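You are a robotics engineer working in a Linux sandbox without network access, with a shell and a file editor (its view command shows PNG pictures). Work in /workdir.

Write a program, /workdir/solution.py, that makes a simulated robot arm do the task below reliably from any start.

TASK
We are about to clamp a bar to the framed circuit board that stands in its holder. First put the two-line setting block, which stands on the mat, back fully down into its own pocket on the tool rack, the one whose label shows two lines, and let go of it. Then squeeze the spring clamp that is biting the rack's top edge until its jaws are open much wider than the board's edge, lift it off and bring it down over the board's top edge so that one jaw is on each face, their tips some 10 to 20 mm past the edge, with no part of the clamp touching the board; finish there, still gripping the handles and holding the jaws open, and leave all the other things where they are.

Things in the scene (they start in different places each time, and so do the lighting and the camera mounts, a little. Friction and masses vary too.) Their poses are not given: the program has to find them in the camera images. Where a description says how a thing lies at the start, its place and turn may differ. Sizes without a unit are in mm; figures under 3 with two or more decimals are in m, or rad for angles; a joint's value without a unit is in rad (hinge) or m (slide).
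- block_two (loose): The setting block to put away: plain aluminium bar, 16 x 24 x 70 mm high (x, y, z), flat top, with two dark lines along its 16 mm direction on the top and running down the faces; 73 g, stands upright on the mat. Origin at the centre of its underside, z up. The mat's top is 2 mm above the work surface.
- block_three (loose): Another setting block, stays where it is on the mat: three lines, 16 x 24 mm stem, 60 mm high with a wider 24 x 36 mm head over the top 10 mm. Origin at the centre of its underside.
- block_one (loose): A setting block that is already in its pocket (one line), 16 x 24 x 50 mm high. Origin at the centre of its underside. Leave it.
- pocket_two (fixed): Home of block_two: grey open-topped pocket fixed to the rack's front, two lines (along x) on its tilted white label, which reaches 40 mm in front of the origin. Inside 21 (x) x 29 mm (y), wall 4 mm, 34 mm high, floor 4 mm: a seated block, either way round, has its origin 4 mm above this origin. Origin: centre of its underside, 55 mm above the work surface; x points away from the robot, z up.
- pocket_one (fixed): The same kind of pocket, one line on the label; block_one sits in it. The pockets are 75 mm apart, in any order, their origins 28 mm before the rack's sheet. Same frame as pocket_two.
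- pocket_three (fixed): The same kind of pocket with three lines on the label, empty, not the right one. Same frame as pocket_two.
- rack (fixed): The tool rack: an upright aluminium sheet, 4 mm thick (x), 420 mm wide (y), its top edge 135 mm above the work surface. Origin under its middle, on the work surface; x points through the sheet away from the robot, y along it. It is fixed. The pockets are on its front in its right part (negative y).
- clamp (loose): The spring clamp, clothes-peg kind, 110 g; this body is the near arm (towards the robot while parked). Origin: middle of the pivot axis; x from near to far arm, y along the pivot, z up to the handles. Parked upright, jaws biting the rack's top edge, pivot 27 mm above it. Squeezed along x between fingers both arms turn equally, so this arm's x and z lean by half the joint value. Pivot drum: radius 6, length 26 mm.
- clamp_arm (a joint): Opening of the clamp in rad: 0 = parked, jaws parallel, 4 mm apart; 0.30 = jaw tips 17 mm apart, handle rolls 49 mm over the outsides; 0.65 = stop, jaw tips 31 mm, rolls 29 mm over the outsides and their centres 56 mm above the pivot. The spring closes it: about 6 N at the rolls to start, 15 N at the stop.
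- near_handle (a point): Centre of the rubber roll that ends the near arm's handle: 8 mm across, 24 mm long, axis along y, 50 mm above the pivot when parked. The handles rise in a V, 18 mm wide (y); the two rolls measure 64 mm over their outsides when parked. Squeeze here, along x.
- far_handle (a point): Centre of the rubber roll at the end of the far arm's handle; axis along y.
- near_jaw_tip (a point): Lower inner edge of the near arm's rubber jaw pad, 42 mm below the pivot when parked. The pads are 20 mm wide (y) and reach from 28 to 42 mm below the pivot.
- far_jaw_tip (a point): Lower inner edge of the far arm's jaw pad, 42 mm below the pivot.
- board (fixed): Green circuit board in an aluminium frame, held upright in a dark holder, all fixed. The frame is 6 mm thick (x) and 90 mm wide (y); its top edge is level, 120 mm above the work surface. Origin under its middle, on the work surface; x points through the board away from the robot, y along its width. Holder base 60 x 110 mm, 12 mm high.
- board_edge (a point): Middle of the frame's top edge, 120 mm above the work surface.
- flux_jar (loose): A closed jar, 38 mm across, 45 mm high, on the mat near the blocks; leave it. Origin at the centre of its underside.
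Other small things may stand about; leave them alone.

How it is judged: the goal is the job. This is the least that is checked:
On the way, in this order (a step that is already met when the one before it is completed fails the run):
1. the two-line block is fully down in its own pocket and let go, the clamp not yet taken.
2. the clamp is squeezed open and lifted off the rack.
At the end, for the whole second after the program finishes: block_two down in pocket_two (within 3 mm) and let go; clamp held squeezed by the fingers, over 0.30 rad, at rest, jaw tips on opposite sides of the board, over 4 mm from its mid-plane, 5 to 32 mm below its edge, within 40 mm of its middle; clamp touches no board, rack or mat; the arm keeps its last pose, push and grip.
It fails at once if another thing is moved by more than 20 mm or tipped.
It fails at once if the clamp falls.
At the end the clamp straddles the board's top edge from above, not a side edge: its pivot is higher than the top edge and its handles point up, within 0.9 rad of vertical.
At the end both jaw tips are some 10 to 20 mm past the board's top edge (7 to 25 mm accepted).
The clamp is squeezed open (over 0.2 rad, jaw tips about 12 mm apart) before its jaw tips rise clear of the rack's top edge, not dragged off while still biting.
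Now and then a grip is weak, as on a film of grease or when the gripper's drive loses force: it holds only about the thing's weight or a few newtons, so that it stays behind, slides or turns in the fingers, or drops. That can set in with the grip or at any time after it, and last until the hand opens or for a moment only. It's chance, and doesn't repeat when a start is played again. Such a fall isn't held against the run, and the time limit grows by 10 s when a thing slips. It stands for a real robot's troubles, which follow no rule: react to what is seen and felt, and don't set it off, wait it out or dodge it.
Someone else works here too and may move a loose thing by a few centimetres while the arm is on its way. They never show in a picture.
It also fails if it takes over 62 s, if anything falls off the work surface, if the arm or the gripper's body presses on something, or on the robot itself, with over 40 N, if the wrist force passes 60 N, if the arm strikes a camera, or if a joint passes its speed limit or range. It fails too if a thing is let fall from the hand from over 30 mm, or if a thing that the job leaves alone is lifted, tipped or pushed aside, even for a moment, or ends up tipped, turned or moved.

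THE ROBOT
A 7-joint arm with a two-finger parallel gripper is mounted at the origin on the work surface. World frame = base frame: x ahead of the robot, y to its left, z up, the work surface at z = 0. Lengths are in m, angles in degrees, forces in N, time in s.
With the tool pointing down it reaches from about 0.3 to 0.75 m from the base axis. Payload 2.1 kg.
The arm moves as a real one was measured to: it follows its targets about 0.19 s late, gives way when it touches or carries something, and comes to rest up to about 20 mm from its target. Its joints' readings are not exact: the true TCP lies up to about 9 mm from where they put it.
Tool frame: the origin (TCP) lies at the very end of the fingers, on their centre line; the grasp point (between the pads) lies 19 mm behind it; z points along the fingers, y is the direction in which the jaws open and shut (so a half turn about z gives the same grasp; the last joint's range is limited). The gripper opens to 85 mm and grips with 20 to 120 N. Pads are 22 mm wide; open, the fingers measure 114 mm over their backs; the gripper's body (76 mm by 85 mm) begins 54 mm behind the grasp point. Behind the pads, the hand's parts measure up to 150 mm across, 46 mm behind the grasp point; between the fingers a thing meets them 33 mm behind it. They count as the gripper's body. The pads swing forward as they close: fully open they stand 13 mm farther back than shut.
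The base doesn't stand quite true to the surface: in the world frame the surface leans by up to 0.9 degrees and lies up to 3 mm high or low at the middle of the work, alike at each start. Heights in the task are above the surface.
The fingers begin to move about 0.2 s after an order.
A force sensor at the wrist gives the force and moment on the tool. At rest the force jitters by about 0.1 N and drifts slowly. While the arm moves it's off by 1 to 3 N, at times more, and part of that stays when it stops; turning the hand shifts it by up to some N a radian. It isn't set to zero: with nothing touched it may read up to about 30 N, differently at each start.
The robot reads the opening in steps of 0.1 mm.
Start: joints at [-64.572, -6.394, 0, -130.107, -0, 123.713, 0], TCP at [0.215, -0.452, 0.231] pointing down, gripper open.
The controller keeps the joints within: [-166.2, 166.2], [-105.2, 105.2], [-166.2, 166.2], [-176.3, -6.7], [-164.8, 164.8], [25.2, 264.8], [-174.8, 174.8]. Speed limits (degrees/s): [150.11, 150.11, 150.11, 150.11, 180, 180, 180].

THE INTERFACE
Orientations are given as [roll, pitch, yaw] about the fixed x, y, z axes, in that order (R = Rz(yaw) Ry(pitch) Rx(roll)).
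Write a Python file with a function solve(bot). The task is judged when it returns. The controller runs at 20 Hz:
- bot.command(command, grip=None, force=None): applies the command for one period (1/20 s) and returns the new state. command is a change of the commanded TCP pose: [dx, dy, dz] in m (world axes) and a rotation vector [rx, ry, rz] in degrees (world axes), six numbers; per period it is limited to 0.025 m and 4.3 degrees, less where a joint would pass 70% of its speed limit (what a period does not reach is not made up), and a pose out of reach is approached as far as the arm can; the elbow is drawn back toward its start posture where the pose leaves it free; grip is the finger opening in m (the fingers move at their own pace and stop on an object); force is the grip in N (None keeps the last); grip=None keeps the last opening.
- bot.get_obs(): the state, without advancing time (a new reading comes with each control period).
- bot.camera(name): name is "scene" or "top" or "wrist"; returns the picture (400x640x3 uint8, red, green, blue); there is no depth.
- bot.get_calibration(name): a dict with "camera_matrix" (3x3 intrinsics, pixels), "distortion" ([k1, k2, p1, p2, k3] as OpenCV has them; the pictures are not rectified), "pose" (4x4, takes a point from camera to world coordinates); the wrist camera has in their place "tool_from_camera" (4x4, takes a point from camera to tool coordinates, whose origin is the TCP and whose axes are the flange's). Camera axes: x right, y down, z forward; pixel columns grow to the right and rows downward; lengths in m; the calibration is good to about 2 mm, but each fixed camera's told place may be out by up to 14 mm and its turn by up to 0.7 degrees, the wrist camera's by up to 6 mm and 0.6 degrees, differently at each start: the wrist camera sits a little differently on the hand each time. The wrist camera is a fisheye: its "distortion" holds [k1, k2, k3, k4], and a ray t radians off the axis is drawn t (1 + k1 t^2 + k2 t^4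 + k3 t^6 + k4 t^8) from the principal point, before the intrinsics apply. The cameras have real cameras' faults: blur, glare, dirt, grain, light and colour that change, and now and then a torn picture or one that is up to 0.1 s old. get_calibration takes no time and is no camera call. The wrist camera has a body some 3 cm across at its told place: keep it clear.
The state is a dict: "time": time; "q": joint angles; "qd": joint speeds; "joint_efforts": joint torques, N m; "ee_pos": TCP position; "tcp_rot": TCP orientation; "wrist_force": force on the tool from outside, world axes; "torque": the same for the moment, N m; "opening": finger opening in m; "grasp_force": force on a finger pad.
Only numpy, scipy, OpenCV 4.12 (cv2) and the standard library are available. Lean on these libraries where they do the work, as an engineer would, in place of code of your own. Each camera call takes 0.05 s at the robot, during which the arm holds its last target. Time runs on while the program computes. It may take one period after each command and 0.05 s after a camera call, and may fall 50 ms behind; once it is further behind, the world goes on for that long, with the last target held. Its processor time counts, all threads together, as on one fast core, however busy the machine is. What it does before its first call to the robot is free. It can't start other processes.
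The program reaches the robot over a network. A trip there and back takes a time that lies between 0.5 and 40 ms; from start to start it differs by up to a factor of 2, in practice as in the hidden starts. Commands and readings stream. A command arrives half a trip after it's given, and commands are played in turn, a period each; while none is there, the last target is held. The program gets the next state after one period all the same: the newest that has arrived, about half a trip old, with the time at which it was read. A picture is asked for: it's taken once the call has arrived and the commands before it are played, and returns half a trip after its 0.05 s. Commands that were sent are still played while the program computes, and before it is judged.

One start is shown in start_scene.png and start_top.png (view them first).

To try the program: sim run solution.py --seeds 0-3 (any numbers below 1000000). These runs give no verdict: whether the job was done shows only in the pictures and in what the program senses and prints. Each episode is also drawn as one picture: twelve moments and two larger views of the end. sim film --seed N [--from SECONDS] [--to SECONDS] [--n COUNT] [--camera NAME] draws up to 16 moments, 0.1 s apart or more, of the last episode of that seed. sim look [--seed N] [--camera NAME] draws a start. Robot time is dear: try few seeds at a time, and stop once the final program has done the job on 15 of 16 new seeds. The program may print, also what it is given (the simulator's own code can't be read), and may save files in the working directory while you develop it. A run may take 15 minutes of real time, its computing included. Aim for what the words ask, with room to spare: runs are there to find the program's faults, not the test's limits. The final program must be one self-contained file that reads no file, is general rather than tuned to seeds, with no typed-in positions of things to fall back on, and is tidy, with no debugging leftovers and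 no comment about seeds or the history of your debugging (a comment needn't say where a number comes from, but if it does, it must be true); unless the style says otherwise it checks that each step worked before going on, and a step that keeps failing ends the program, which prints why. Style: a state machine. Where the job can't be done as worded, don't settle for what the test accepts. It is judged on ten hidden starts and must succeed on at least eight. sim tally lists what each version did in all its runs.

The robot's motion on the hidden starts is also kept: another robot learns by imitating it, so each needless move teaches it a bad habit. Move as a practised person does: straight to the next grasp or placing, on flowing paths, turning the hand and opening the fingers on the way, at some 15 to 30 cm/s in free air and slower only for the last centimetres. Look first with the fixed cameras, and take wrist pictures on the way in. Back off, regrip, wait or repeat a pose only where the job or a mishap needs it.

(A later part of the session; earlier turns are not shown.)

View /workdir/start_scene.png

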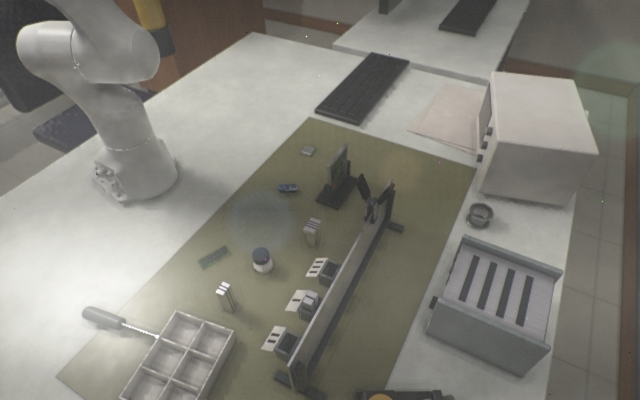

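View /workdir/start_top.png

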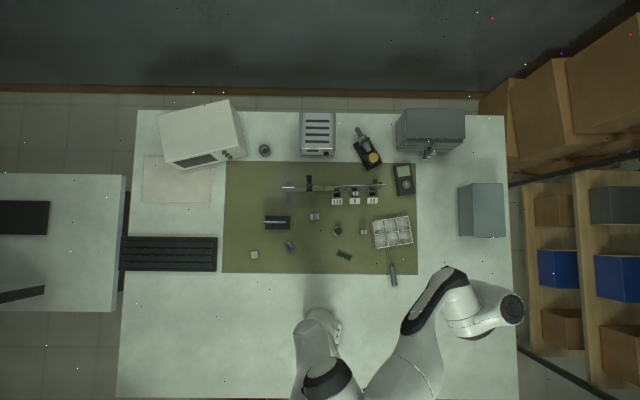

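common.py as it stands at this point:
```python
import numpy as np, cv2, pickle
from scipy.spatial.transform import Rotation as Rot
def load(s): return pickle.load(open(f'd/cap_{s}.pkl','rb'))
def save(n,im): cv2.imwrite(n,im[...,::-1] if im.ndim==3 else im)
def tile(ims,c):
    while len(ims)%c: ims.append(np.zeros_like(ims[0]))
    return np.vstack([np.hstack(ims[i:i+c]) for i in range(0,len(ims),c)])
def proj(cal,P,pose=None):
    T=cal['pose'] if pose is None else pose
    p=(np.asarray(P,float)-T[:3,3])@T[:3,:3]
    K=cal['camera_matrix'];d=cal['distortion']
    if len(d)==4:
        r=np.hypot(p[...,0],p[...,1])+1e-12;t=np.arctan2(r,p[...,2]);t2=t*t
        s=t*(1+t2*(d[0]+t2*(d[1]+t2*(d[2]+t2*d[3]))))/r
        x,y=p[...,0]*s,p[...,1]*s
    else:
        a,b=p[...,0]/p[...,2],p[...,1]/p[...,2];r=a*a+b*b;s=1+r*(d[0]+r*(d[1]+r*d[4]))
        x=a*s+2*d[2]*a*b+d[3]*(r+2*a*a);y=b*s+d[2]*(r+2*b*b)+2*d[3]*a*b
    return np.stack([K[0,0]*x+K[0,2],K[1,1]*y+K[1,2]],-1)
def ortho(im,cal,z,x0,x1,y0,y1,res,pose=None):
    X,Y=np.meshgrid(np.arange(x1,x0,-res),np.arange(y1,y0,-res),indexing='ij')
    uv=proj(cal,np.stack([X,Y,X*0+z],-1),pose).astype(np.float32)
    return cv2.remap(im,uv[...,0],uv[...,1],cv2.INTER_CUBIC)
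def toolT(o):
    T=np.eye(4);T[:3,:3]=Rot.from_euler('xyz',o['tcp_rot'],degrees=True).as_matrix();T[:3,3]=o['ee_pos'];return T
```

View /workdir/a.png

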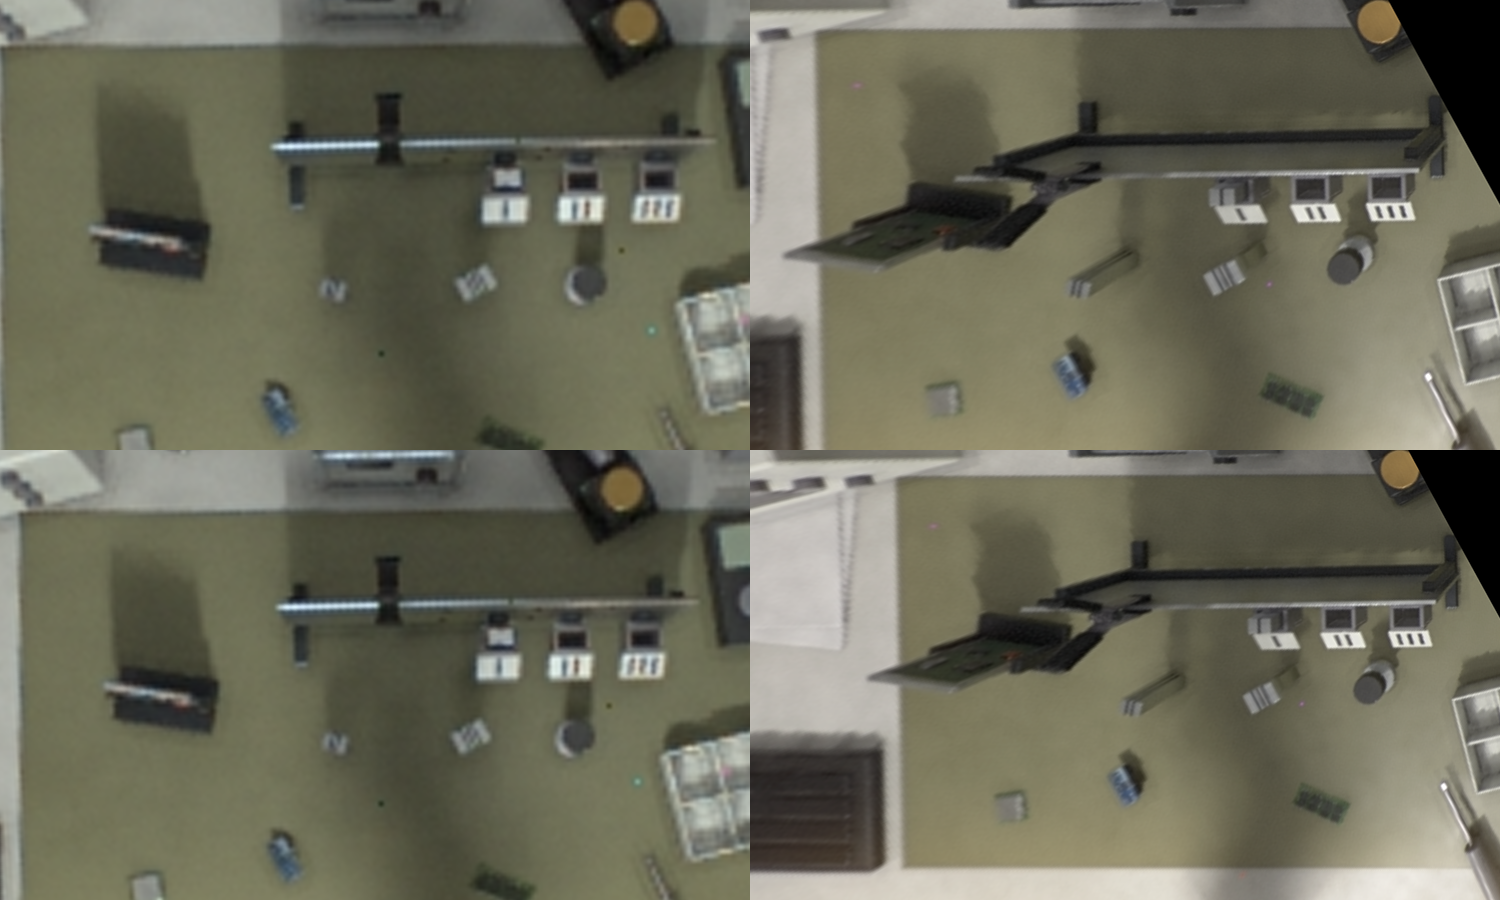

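```bash
cd /workdir; cat > survey.py <<'E'
import numpy as np, cv2, pickle
from scipy.spatial.transform import Rotation as Rot
def solve(bot):
    o=bot.get_obs(); cal={n:bot.get_calibration(n) for n in ("scene","top","wrist")}
    S=dict(p=np.array([0.215,-0.452,0.231]),yaw=-64.572); log=[];ims=[]
    def step(d,dy,g=None):
        o=bot.command([*d,0,0,dy],grip=g);S['p']=S['p']+d;S['yaw']+=dy;log.append((S['p'].copy(),S['yaw'],o));return o
    def go(p,yaw,g=None,hold=12,v=.25):
        p0,y0=S['p'].copy(),S['yaw'];p=np.array(p)
        T=max(np.linalg.norm(p-p0)/v*1.5,abs(yaw-y0)/50,.6);n=int(T*20)
        for k in range(1,n+1):
            s=k/n;s=s*s*(3-2*s);step(p0+(p-p0)*s-S['p'],y0+(yaw-y0)*s-S['yaw'],g)
        for k in range(hold): o=step(np.zeros(3),0)
        im=bot.camera('wrist');o=bot.get_obs();ims.append((o,im))
        print(round(o['time'],2),p,np.round((o['ee_pos']-p)*1000,1),np.round(o['tcp_rot'],2),np.round(o['wrist_force'],1),o['opening'])
    go([.45,-.12,.25],0)
    go([.462,.07,.16],0,.06)
    go([.462,.07,.10],-20,.05)
    go([.48,0,.2],0,.024)
    go([.565,-.175,.20],0)
    go([.565,-.175,.15],0,0)
    go([.565,-.175,.26],-30,.085)
    go([.594,-.03,.27],-90)
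    go([.594,.012,.235],-90)
    go([.51,.2,.26],-90,.03)
    go([.51,.25,.19],-90)
    go([.51,.25,.27],0,.085)
    go([.594,.012,.25],90)
    pickle.dump((cal,log,ims),open('d/survey.pkl','wb'))
E
sim run survey.py --seeds 3; python3 -c "
from common import *
cal,log,ims=pickle.load(open('d/survey.pkl','rb'))
save('a.png',tile([i for o,i in ims[:6]],3));save('b.png',tile([i for o,i in ims[6:]],3))"
```

View /workdir/a.png

View /workdir/b.png

```text
seed 3: ran (24.32 s)
  peaks (forces smoothed over 0.04 s; joint_speed as a share of its limit): {'wrist_N': 1.88, 'joint_speed': 0.53}; upsets: ['block_two was moved 25 mm at 3.6 s']
  printed:
    3.05 [ 0.45 -0.12  0.25] [ 0.2  0.6 -6.1] [179.84  -0.77  -0.88] [ 2.9 -0.1  0.1] 0.08537600000000001
    4.95 [0.462 0.07  0.16 ] [-3.7 -0.2 -2.8] [-179.41    1.09    0.76] [2.5 0.2 0.2] 0.059972
    6.21 [0.462 0.07  0.1  ] [-3.6 -0.2 -6. ] [-179.99    1.34  -19.17] [2.9 0.  0.2] 0.049996
    7.56 [0.48 0.   0.2 ] [ 3.8 -1.4 -3.6] [179.83  -0.7   -0.86] [ 2.9 -0.1 -0.1] 0.024012
    9.36 [ 0.565 -0.175  0.2  ] [-0.2 -0.9 -6.4] [179.08  -0.5   -0.48] [ 2.7 -0.   0.2] 0.024012
    10.61 [ 0.565 -0.175  0.15 ] [-1.9 -0.3 -5.8] [179.63   1.27  -0.43] [ 2.9 -0.1  0.1] 0.0
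    11.92 [ 0.565 -0.175  0.26 ] [ 3.  -1.6 -4. ] [179.9   -0.69 -28.79] [ 3. -0. -0.] 0.085028
    13.77 [ 0.594 -0.03   0.27 ] [ 1.6  1.7 -7.8] [-179.38    0.29  -88.87] [ 2.9 -0.1  0. ] 0.085028
    15.02 [0.594 0.012 0.235] [-1.6  2.  -4. ] [178.82   0.55 -89.06] [ 2.7 -0.2 -0. ] 0.085028
    16.87 [0.51 0.2  0.26] [ 6.3  1.9 -6.2] [179.49   0.3  -89.24] [ 2.8 -0.1 -0.1] 0.030044
    18.12 [0.51 0.25 0.19] [-3.6 -1.8 -8.5] [ 1.7854e+02 -1.0000e-02 -8.9320e+01] [ 2.9 -0.2  0.2] 0.030044
    20.57 [0.51 0.25 0.27] [ 4.6  1.8 -9.8] [-179.92   -0.55   -0.79] [ 2.7 -0.1 -0. ] 0.085028
    23.02 [0.594 0.012 0.25 ] [-4.9 -1.5 -5.4] [-179.65    0.83   89.37] [ 3.1 -0.1  0.1] 0.085028
seed 3 drawn, picture: /workdir/pics/film_19_3.png
1 run
```

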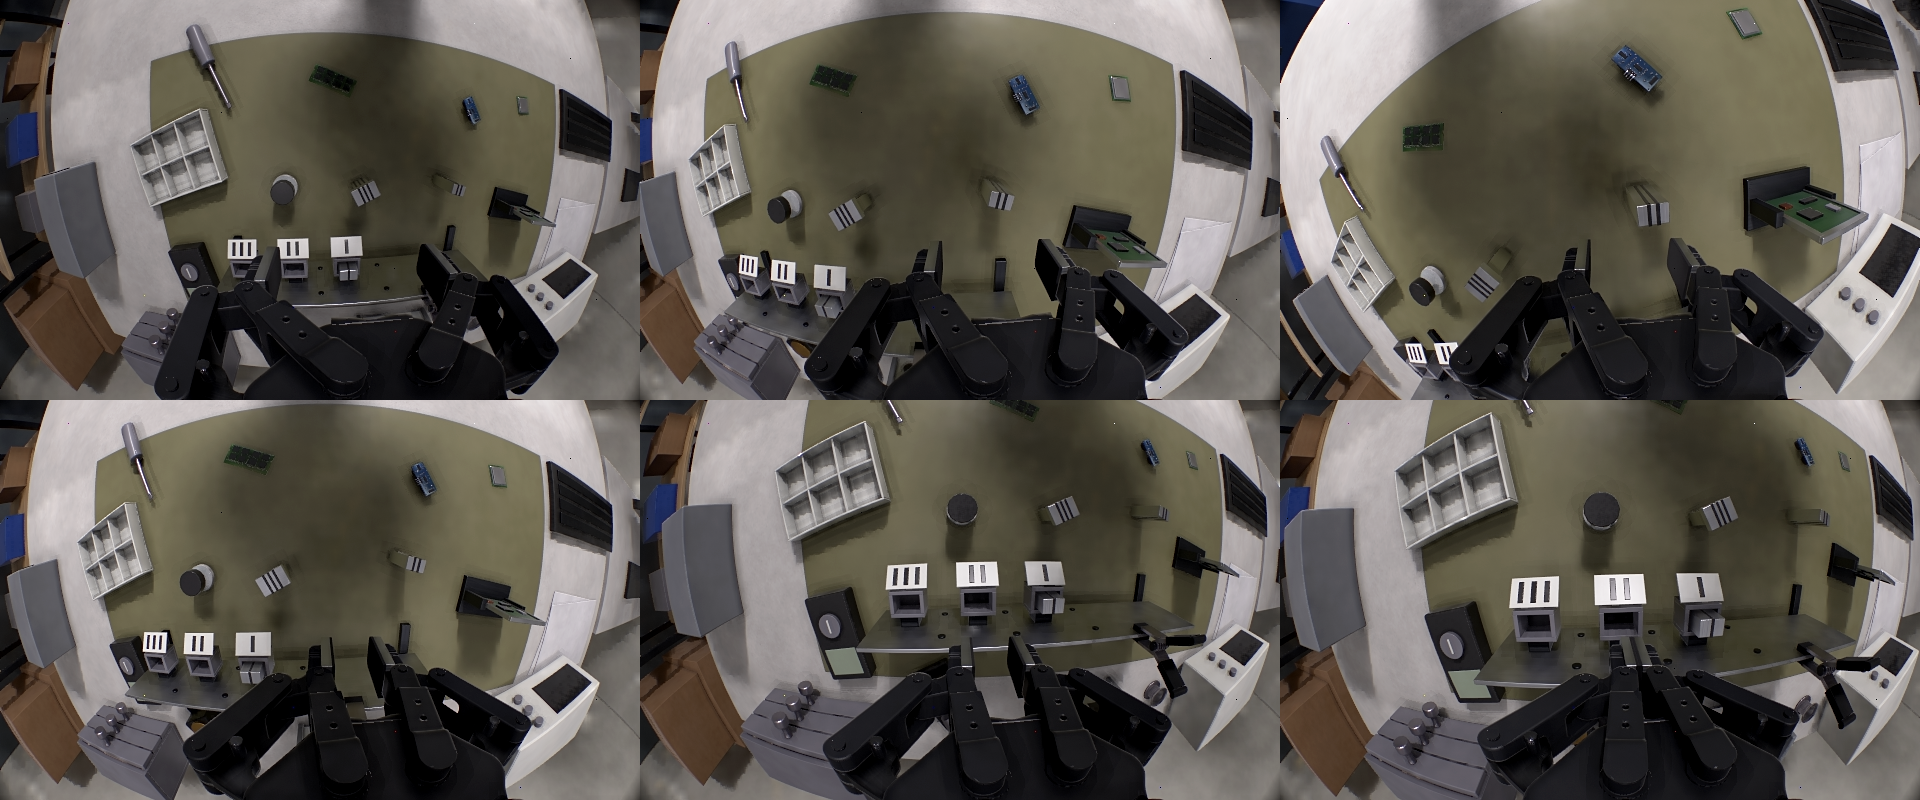

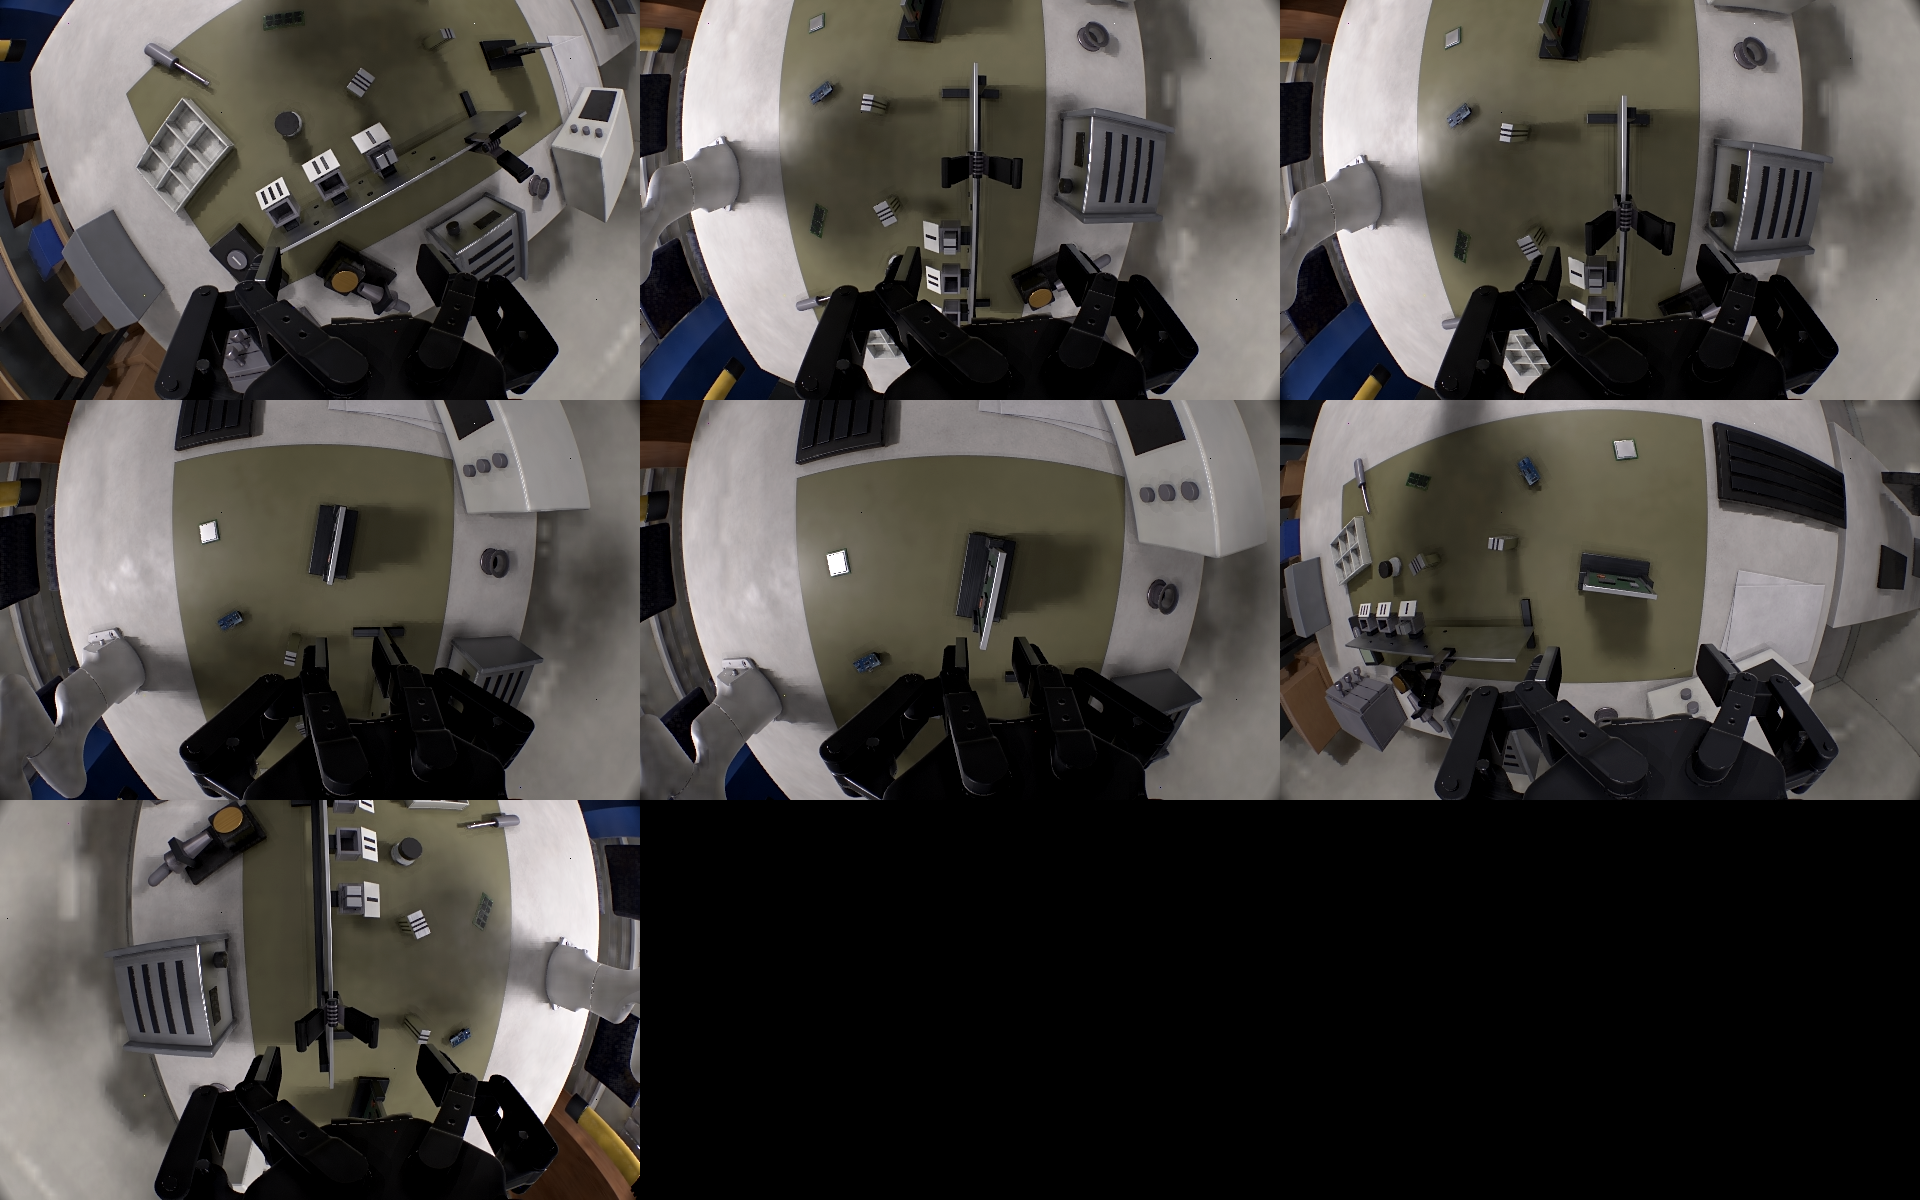

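```bash
cd /workdir; python3 -c "
from common import *
cal,log,ims=pickle.load(open('d/survey.pkl','rb'))
def c(k,x,y,w=160,h=130):
    im=ims[k][1][y-h//2:y+h//2,x-w//2:x+w//2]; im=(255*(im/255.)**.6).astype(np.uint8)
    return cv2.resize(im,(640,520),interpolation=cv2.INTER_CUBIC)
save('a.png',tile([c(2,370,220),c(5,340,220),c(5,420,210),c(8,345,215),c(5,560,260),c(10,345,195),c(2,520,210),c(6,360,160),c(4,350,260)],3))
P=np.array([l[0] for l in log]);E=np.array([l[2]['ee_pos'] for l in log]);t=np.array([l[2]['time'] for l in log])
np.set_printoptions(precision=1,suppress=True,linewidth=150)
for k in range(0,125,2): print(round(t[k],2),P[k]*1000,(E[k]-P[max(k-4,0)])*1000,log[k][2]['tcp_rot'],round(log[k][1],1),log[k][2]['wrist_force'],log[k][2]['opening'])
"
```

View /workdir/a.png

View /workdir/pics/film_19_3.png

```text
0.05 [ 215.3 -451.6  231. ] [-0.8  0.3 -2.8] [180.    0.3 -64.6] -64.5 [ 3.1 -0.   0.5] 0.08537600000000001
0.15 [ 217.6 -448.3  231.2] [-0.8  0.4 -2.8] [180.    0.3 -64.6] -63.8 [3.  0.  0.3] 0.08537600000000001
0.25 [ 222.1 -441.9  231.6] [-0.4  0.5 -2.8] [180.    0.3 -64.5] -62.6 [2.4 0.  0.3] 0.08537600000000001
0.35 [ 228.5 -432.9  232.1] [-0.1 -1.3 -3.2] [180.    0.4 -64.1] -60.9 [ 2.4 -0.5 -0. ] 0.08537600000000001
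0.45 [ 236.7 -421.4  232.8] [ 1.3 -3.4 -4.6] [179.9   0.5 -63. ] -58.6 [ 2.3 -0.7  0. ] 0.08537600000000001
0.55 [ 246.4 -407.7  233.5] [ 3.2 -4.9 -6.4] [179.9   0.7 -61.1] -56.0 [ 2.9 -0.4  0.5] 0.08537600000000001
0.65 [ 257.4 -392.1  234.4] [ 5.  -5.5 -7.6] [179.8   0.8 -58.8] -52.9 [ 3.  -0.4  0.2] 0.08537600000000001
0.75 [ 269.5 -375.   235.4] [ 6.4 -5.7 -7.9] [179.7   0.9 -56.1] -49.6 [ 2.8 -0.3  0.2] 0.08537600000000001
0.85 [ 282.6 -356.6  236.5] [ 7.4 -5.6 -7.5] [179.5   0.8 -52.9] -46.0 [ 2.9  1.1 -0.4] 0.08537600000000001
0.95 [ 296.3 -337.1  237.6] [ 8.5 -5.2 -6.8] [179.5   0.7 -49.6] -42.2 [ 3.  -0.1 -0.1] 0.08537600000000001
1.05 [ 310.6 -317.   238.7] [ 9.5 -4.5 -6.3] [179.5   0.6 -45.9] -38.3 [ 2.8  0.3 -0.9] 0.08537600000000001
1.15 [ 325.2 -296.4  239.9] [10.4 -3.7 -5.9] [179.5   0.4 -42.1] -34.3 [ 2.6  0.1 -0.1] 0.08537600000000001
1.25 [ 339.8 -275.6  241.1] [11.  -3.  -5.8] [179.5   0.3 -38.2] -30.3 [ 2.7 -0.4  0.5] 0.08537600000000001
1.35 [ 354.4 -255.   242.3] [11.5 -2.4 -5.7] [179.5   0.1 -34.2] -26.3 [ 2.8 -0.5  1.1] 0.08537600000000001
1.45 [ 368.7 -234.9  243.4] [11.5 -1.6 -5.6] [179.4   0.  -30.2] -22.3 [ 3.9 -0.3  0.4] 0.08537600000000001
1.55 [ 382.4 -215.4  244.5] [11.3 -0.9 -5.5] [179.4  -0.  -26.3] -18.6 [ 3.3 -0.9 -0.1] 0.08537600000000001
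1.65 [ 395.5 -197.   245.6] [10.6 -0.3 -5.7] [179.4  -0.1 -22.4] -15.0 [2.5 0.1 0.7] 0.08537600000000001
1.75 [ 407.6 -179.9  246.6] [ 8.8  0.6 -6.8] [179.3  -0.1 -18.7] -11.6 [ 3.7 -0.4  0.9] 0.08537600000000001
1.85 [ 418.6 -164.3  247.5] [ 5.9  1.5 -8.1] [179.3  -0.  -15.2] -8.6 [ 3.  -0.7  0.2] 0.08537600000000001
1.95 [ 428.3 -150.6  248.2] [ 3.2  1.8 -7.9] [179.1  -0.1 -11.9] -6.0 [ 3.5 -0.9  0. ] 0.08537600000000001
2.05 [ 436.5 -139.1  248.9] [ 1.2  1.6 -6.6] [178.9  -0.4  -9. ] -3.7 [2.2 0.4 0.2] 0.08537600000000001
2.15 [ 442.9 -130.1  249.4] [-0.   1.2 -5.2] [178.8  -0.6  -6.5] -2.0 [2.6 0.5 0.7] 0.08537600000000001
2.25 [ 447.4 -123.7  249.8] [-0.8  0.8 -4.6] [178.9  -0.7  -4.4] -0.7 [3.4 0.5 0.5] 0.08537600000000001
2.35 [ 449.7 -120.4  250. ] [-1.2  0.4 -4.7] [179.   -0.7  -2.7] -0.1 [3.4 0.8 0.2] 0.08537600000000001
2.45 [ 450. -120.  250.] [-1.1 -0.  -5.2] [179.1  -0.7  -1.6] 0.0 [3.  0.2 0.2] 0.08537600000000001
2.55 [ 450. -120.  250.] [-0.8 -0.1 -5.9] [179.2  -0.7  -1.1] 0.0 [2.9 0.2 0.3] 0.08537600000000001
2.65 [ 450. -120.  250.] [ 0.   0.6 -6.4] [179.4  -0.6  -0.9] 0.0 [ 3.1  0.3 -0.2] 0.08537600000000001
2.75 [ 450. -120.  250.] [ 0.2  0.5 -6.6] [179.5  -0.7  -0.9] 0.0 [ 2.7 -0.  -0.1] 0.08537600000000001
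2.85 [ 450. -120.  250.] [ 0.1  0.2 -6.5] [179.6  -0.7  -0.9] 0.0 [ 3.  -0.2  0.1] 0.08537600000000001
2.95 [ 450. -120.  250.] [ 0.1  0.2 -6.3] [179.7  -0.7  -0.9] 0.0 [ 2.8 -0.1 -0. ] 0.08537600000000001
3.1 [ 450.1 -119.1  249.6] [ 0.3  0.8 -6.1] [179.9  -0.8  -0.9] 0.0 [ 2.8 -0.2  0.1] 0.08537600000000001
3.2 [ 450.5 -112.4  246.4] [ 0.4  1.3 -6. ] [180.   -0.8  -0.8] 0.0 [ 3.  -0.3  0.2] 0.08537600000000001
3.3 [ 451.2 -100.2  240.6] [ 0.8  2.5 -6. ] [-180.    -0.8   -0.6] 0.0 [ 2.8 -0.8  0.3] 0.079808
3.4 [452.3 -83.7 232.8] [ 1.6  2.  -4.5] [-179.9   -0.6    0.1] 0.0 [ 2.5 -1.1  0.4] 0.066236
3.5 [453.5 -63.9 223.4] [ 1.4  1.1 -2.7] [-179.7   -0.1    0.5] 0.0 [ 2.7 -1.3  0.6] 0.059972
3.6 [454.9 -42.  213.1] [ 0.2  1.3 -1.7] [-179.6    0.5    0.7] 0.0 [ 2.5 -0.7  0.8] 0.059972
3.7 [456.4 -19.3 202.3] [ 0.3  2.1 -1.4] [-179.8    0.8    0.8] 0.0 [ 3.4 -0.3  0.3] 0.059972
3.8 [457.8   3.1 191.7] [ 0.3  3.4 -1.7] [-180.     0.8    0.9] 0.0 [ 3.4  0.7 -0.1] 0.059972
3.9 [459.1  24.1 181.7] [-0.1  4.4 -1.9] [179.9   0.8   1. ] 0.0 [3.2 0.2 0.2] 0.059972
4.0 [460.3  42.4 173.1] [-0.9  4.8 -1.9] [179.8   0.8   1. ] 0.0 [ 3.2 -0.3  0.4] 0.059972
4.1 [461.2  57.  166.2] [-1.7  4.7 -1.7] [179.9   0.8   1. ] 0.0 [3.1 0.4 0.1] 0.059972
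4.2 [461.8  66.5 161.6] [-2.4  4.3 -1.4] [-179.9    0.8    0.9] 0.0 [ 3.9  0.8 -0.2] 0.059972
4.3 [462.  70. 160.] [-3.   3.6 -1.4] [-179.7    0.9    0.9] 0.0 [3.3 0.7 0.2] 0.059972
4.4 [462.  70. 160.] [-3.8  2.6 -1.9] [-179.5    1.     0.9] 0.0 [ 3.   0.7 -0. ] 0.059972
4.5 [462.  70. 160.] [-4.3  2.3 -2.9] [-179.4    1.1    0.9] 0.0 [ 2.7  0.5 -0.1] 0.059972
4.6 [462.  70. 160.] [-4.3  2.1 -3.3] [-179.4    1.2    0.9] 0.0 [2.8 0.  0.3] 0.059972
4.7 [462.  70. 160.] [-4.   0.9 -3.2] [-179.4    1.1    0.8] 0.0 [2.8 0.1 0.5] 0.059972
4.8 [462.  70. 160.] [-3.8 -0.  -3. ] [-179.4    1.1    0.7] 0.0 [ 2.7 -0.  -0.1] 0.059972
4.9 [462.  70. 160.] [-3.7 -0.2 -2.9] [-179.4    1.1    0.8] 0.0 [2.6 0.1 0.2] 0.059972
5.05 [462.   70.  155.6] [-3.7  0.  -2.7] [-179.4    1.1    0.8] -1.5 [2.9 0.1 0. ] 0.059972
5.15 [462.   70.  144.4] [-3.4  0.1 -2.9] [-179.4    1.     0.1] -5.2 [2.9 0.  0.4] 0.059972
5.25 [462.  70. 130.] [-1.9  0.1 -1.3] [-179.6    0.8   -2.2] -10.0 [ 3.1 -0.6  1.2] 0.050112000000000004
5.35 [462.   70.  115.6] [-1.1 -0.1  1.1] [-179.7    0.5   -5.9] -14.8 [3.5 0.1 1.2] 0.049996
5.45 [462.   70.  104.4] [-1.3 -0.2  1.8] [-179.8    0.4  -10.4] -18.5 [ 3.3 -0.2  0.9] 0.049996
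5.55 [462.  70. 100.] [-2.2 -0.1  0.9] [-179.9    0.6  -14.5] -20.0 [ 3.5 -0.3 -0.8] 0.049996
5.65 [462.  70. 100.] [-2.9  0.2 -0.7] [-179.9    0.9  -17.3] -20.0 [ 3.1  0.2 -0.3] 0.049996
5.75 [462.  70. 100.] [-3.5  0.3 -3.7] [-179.9    1.3  -18.5] -20.0 [ 3.2  0.2 -0.4] 0.049996
5.85 [462.  70. 100.] [-3.8 -0.2 -6. ] [-179.9    1.4  -19. ] -20.0 [ 2.9 -0.  -0.5] 0.049996
5.95 [462.  70. 100.] [-3.6 -0.4 -6. ] [-180.     1.4  -19.1] -20.0 [ 3.  -0.   0.2] 0.049996
6.05 [462.  70. 100.] [-3.6 -0.4 -6. ] [-180.     1.4  -19.2] -20.0 [2.9 0.  0.1] 0.049996
6.15 [462.  70. 100.] [-3.6 -0.2 -6. ] [-180.     1.3  -19.2] -20.0 [ 2.9  0.2 -0. ] 0.049996
6.31 [463.   66.1 105.5] [-3.6 -0.2 -6. ] [180.    1.3 -19.2] -18.9 [2.9 0.2 0.3] 0.049996
6.41 [465.6  56.1 119.8] [-3.2 -0.8 -5.7] [-180.     1.3  -19.2] -16.0 [ 3.   0.8 -0.5] 0.049996
```

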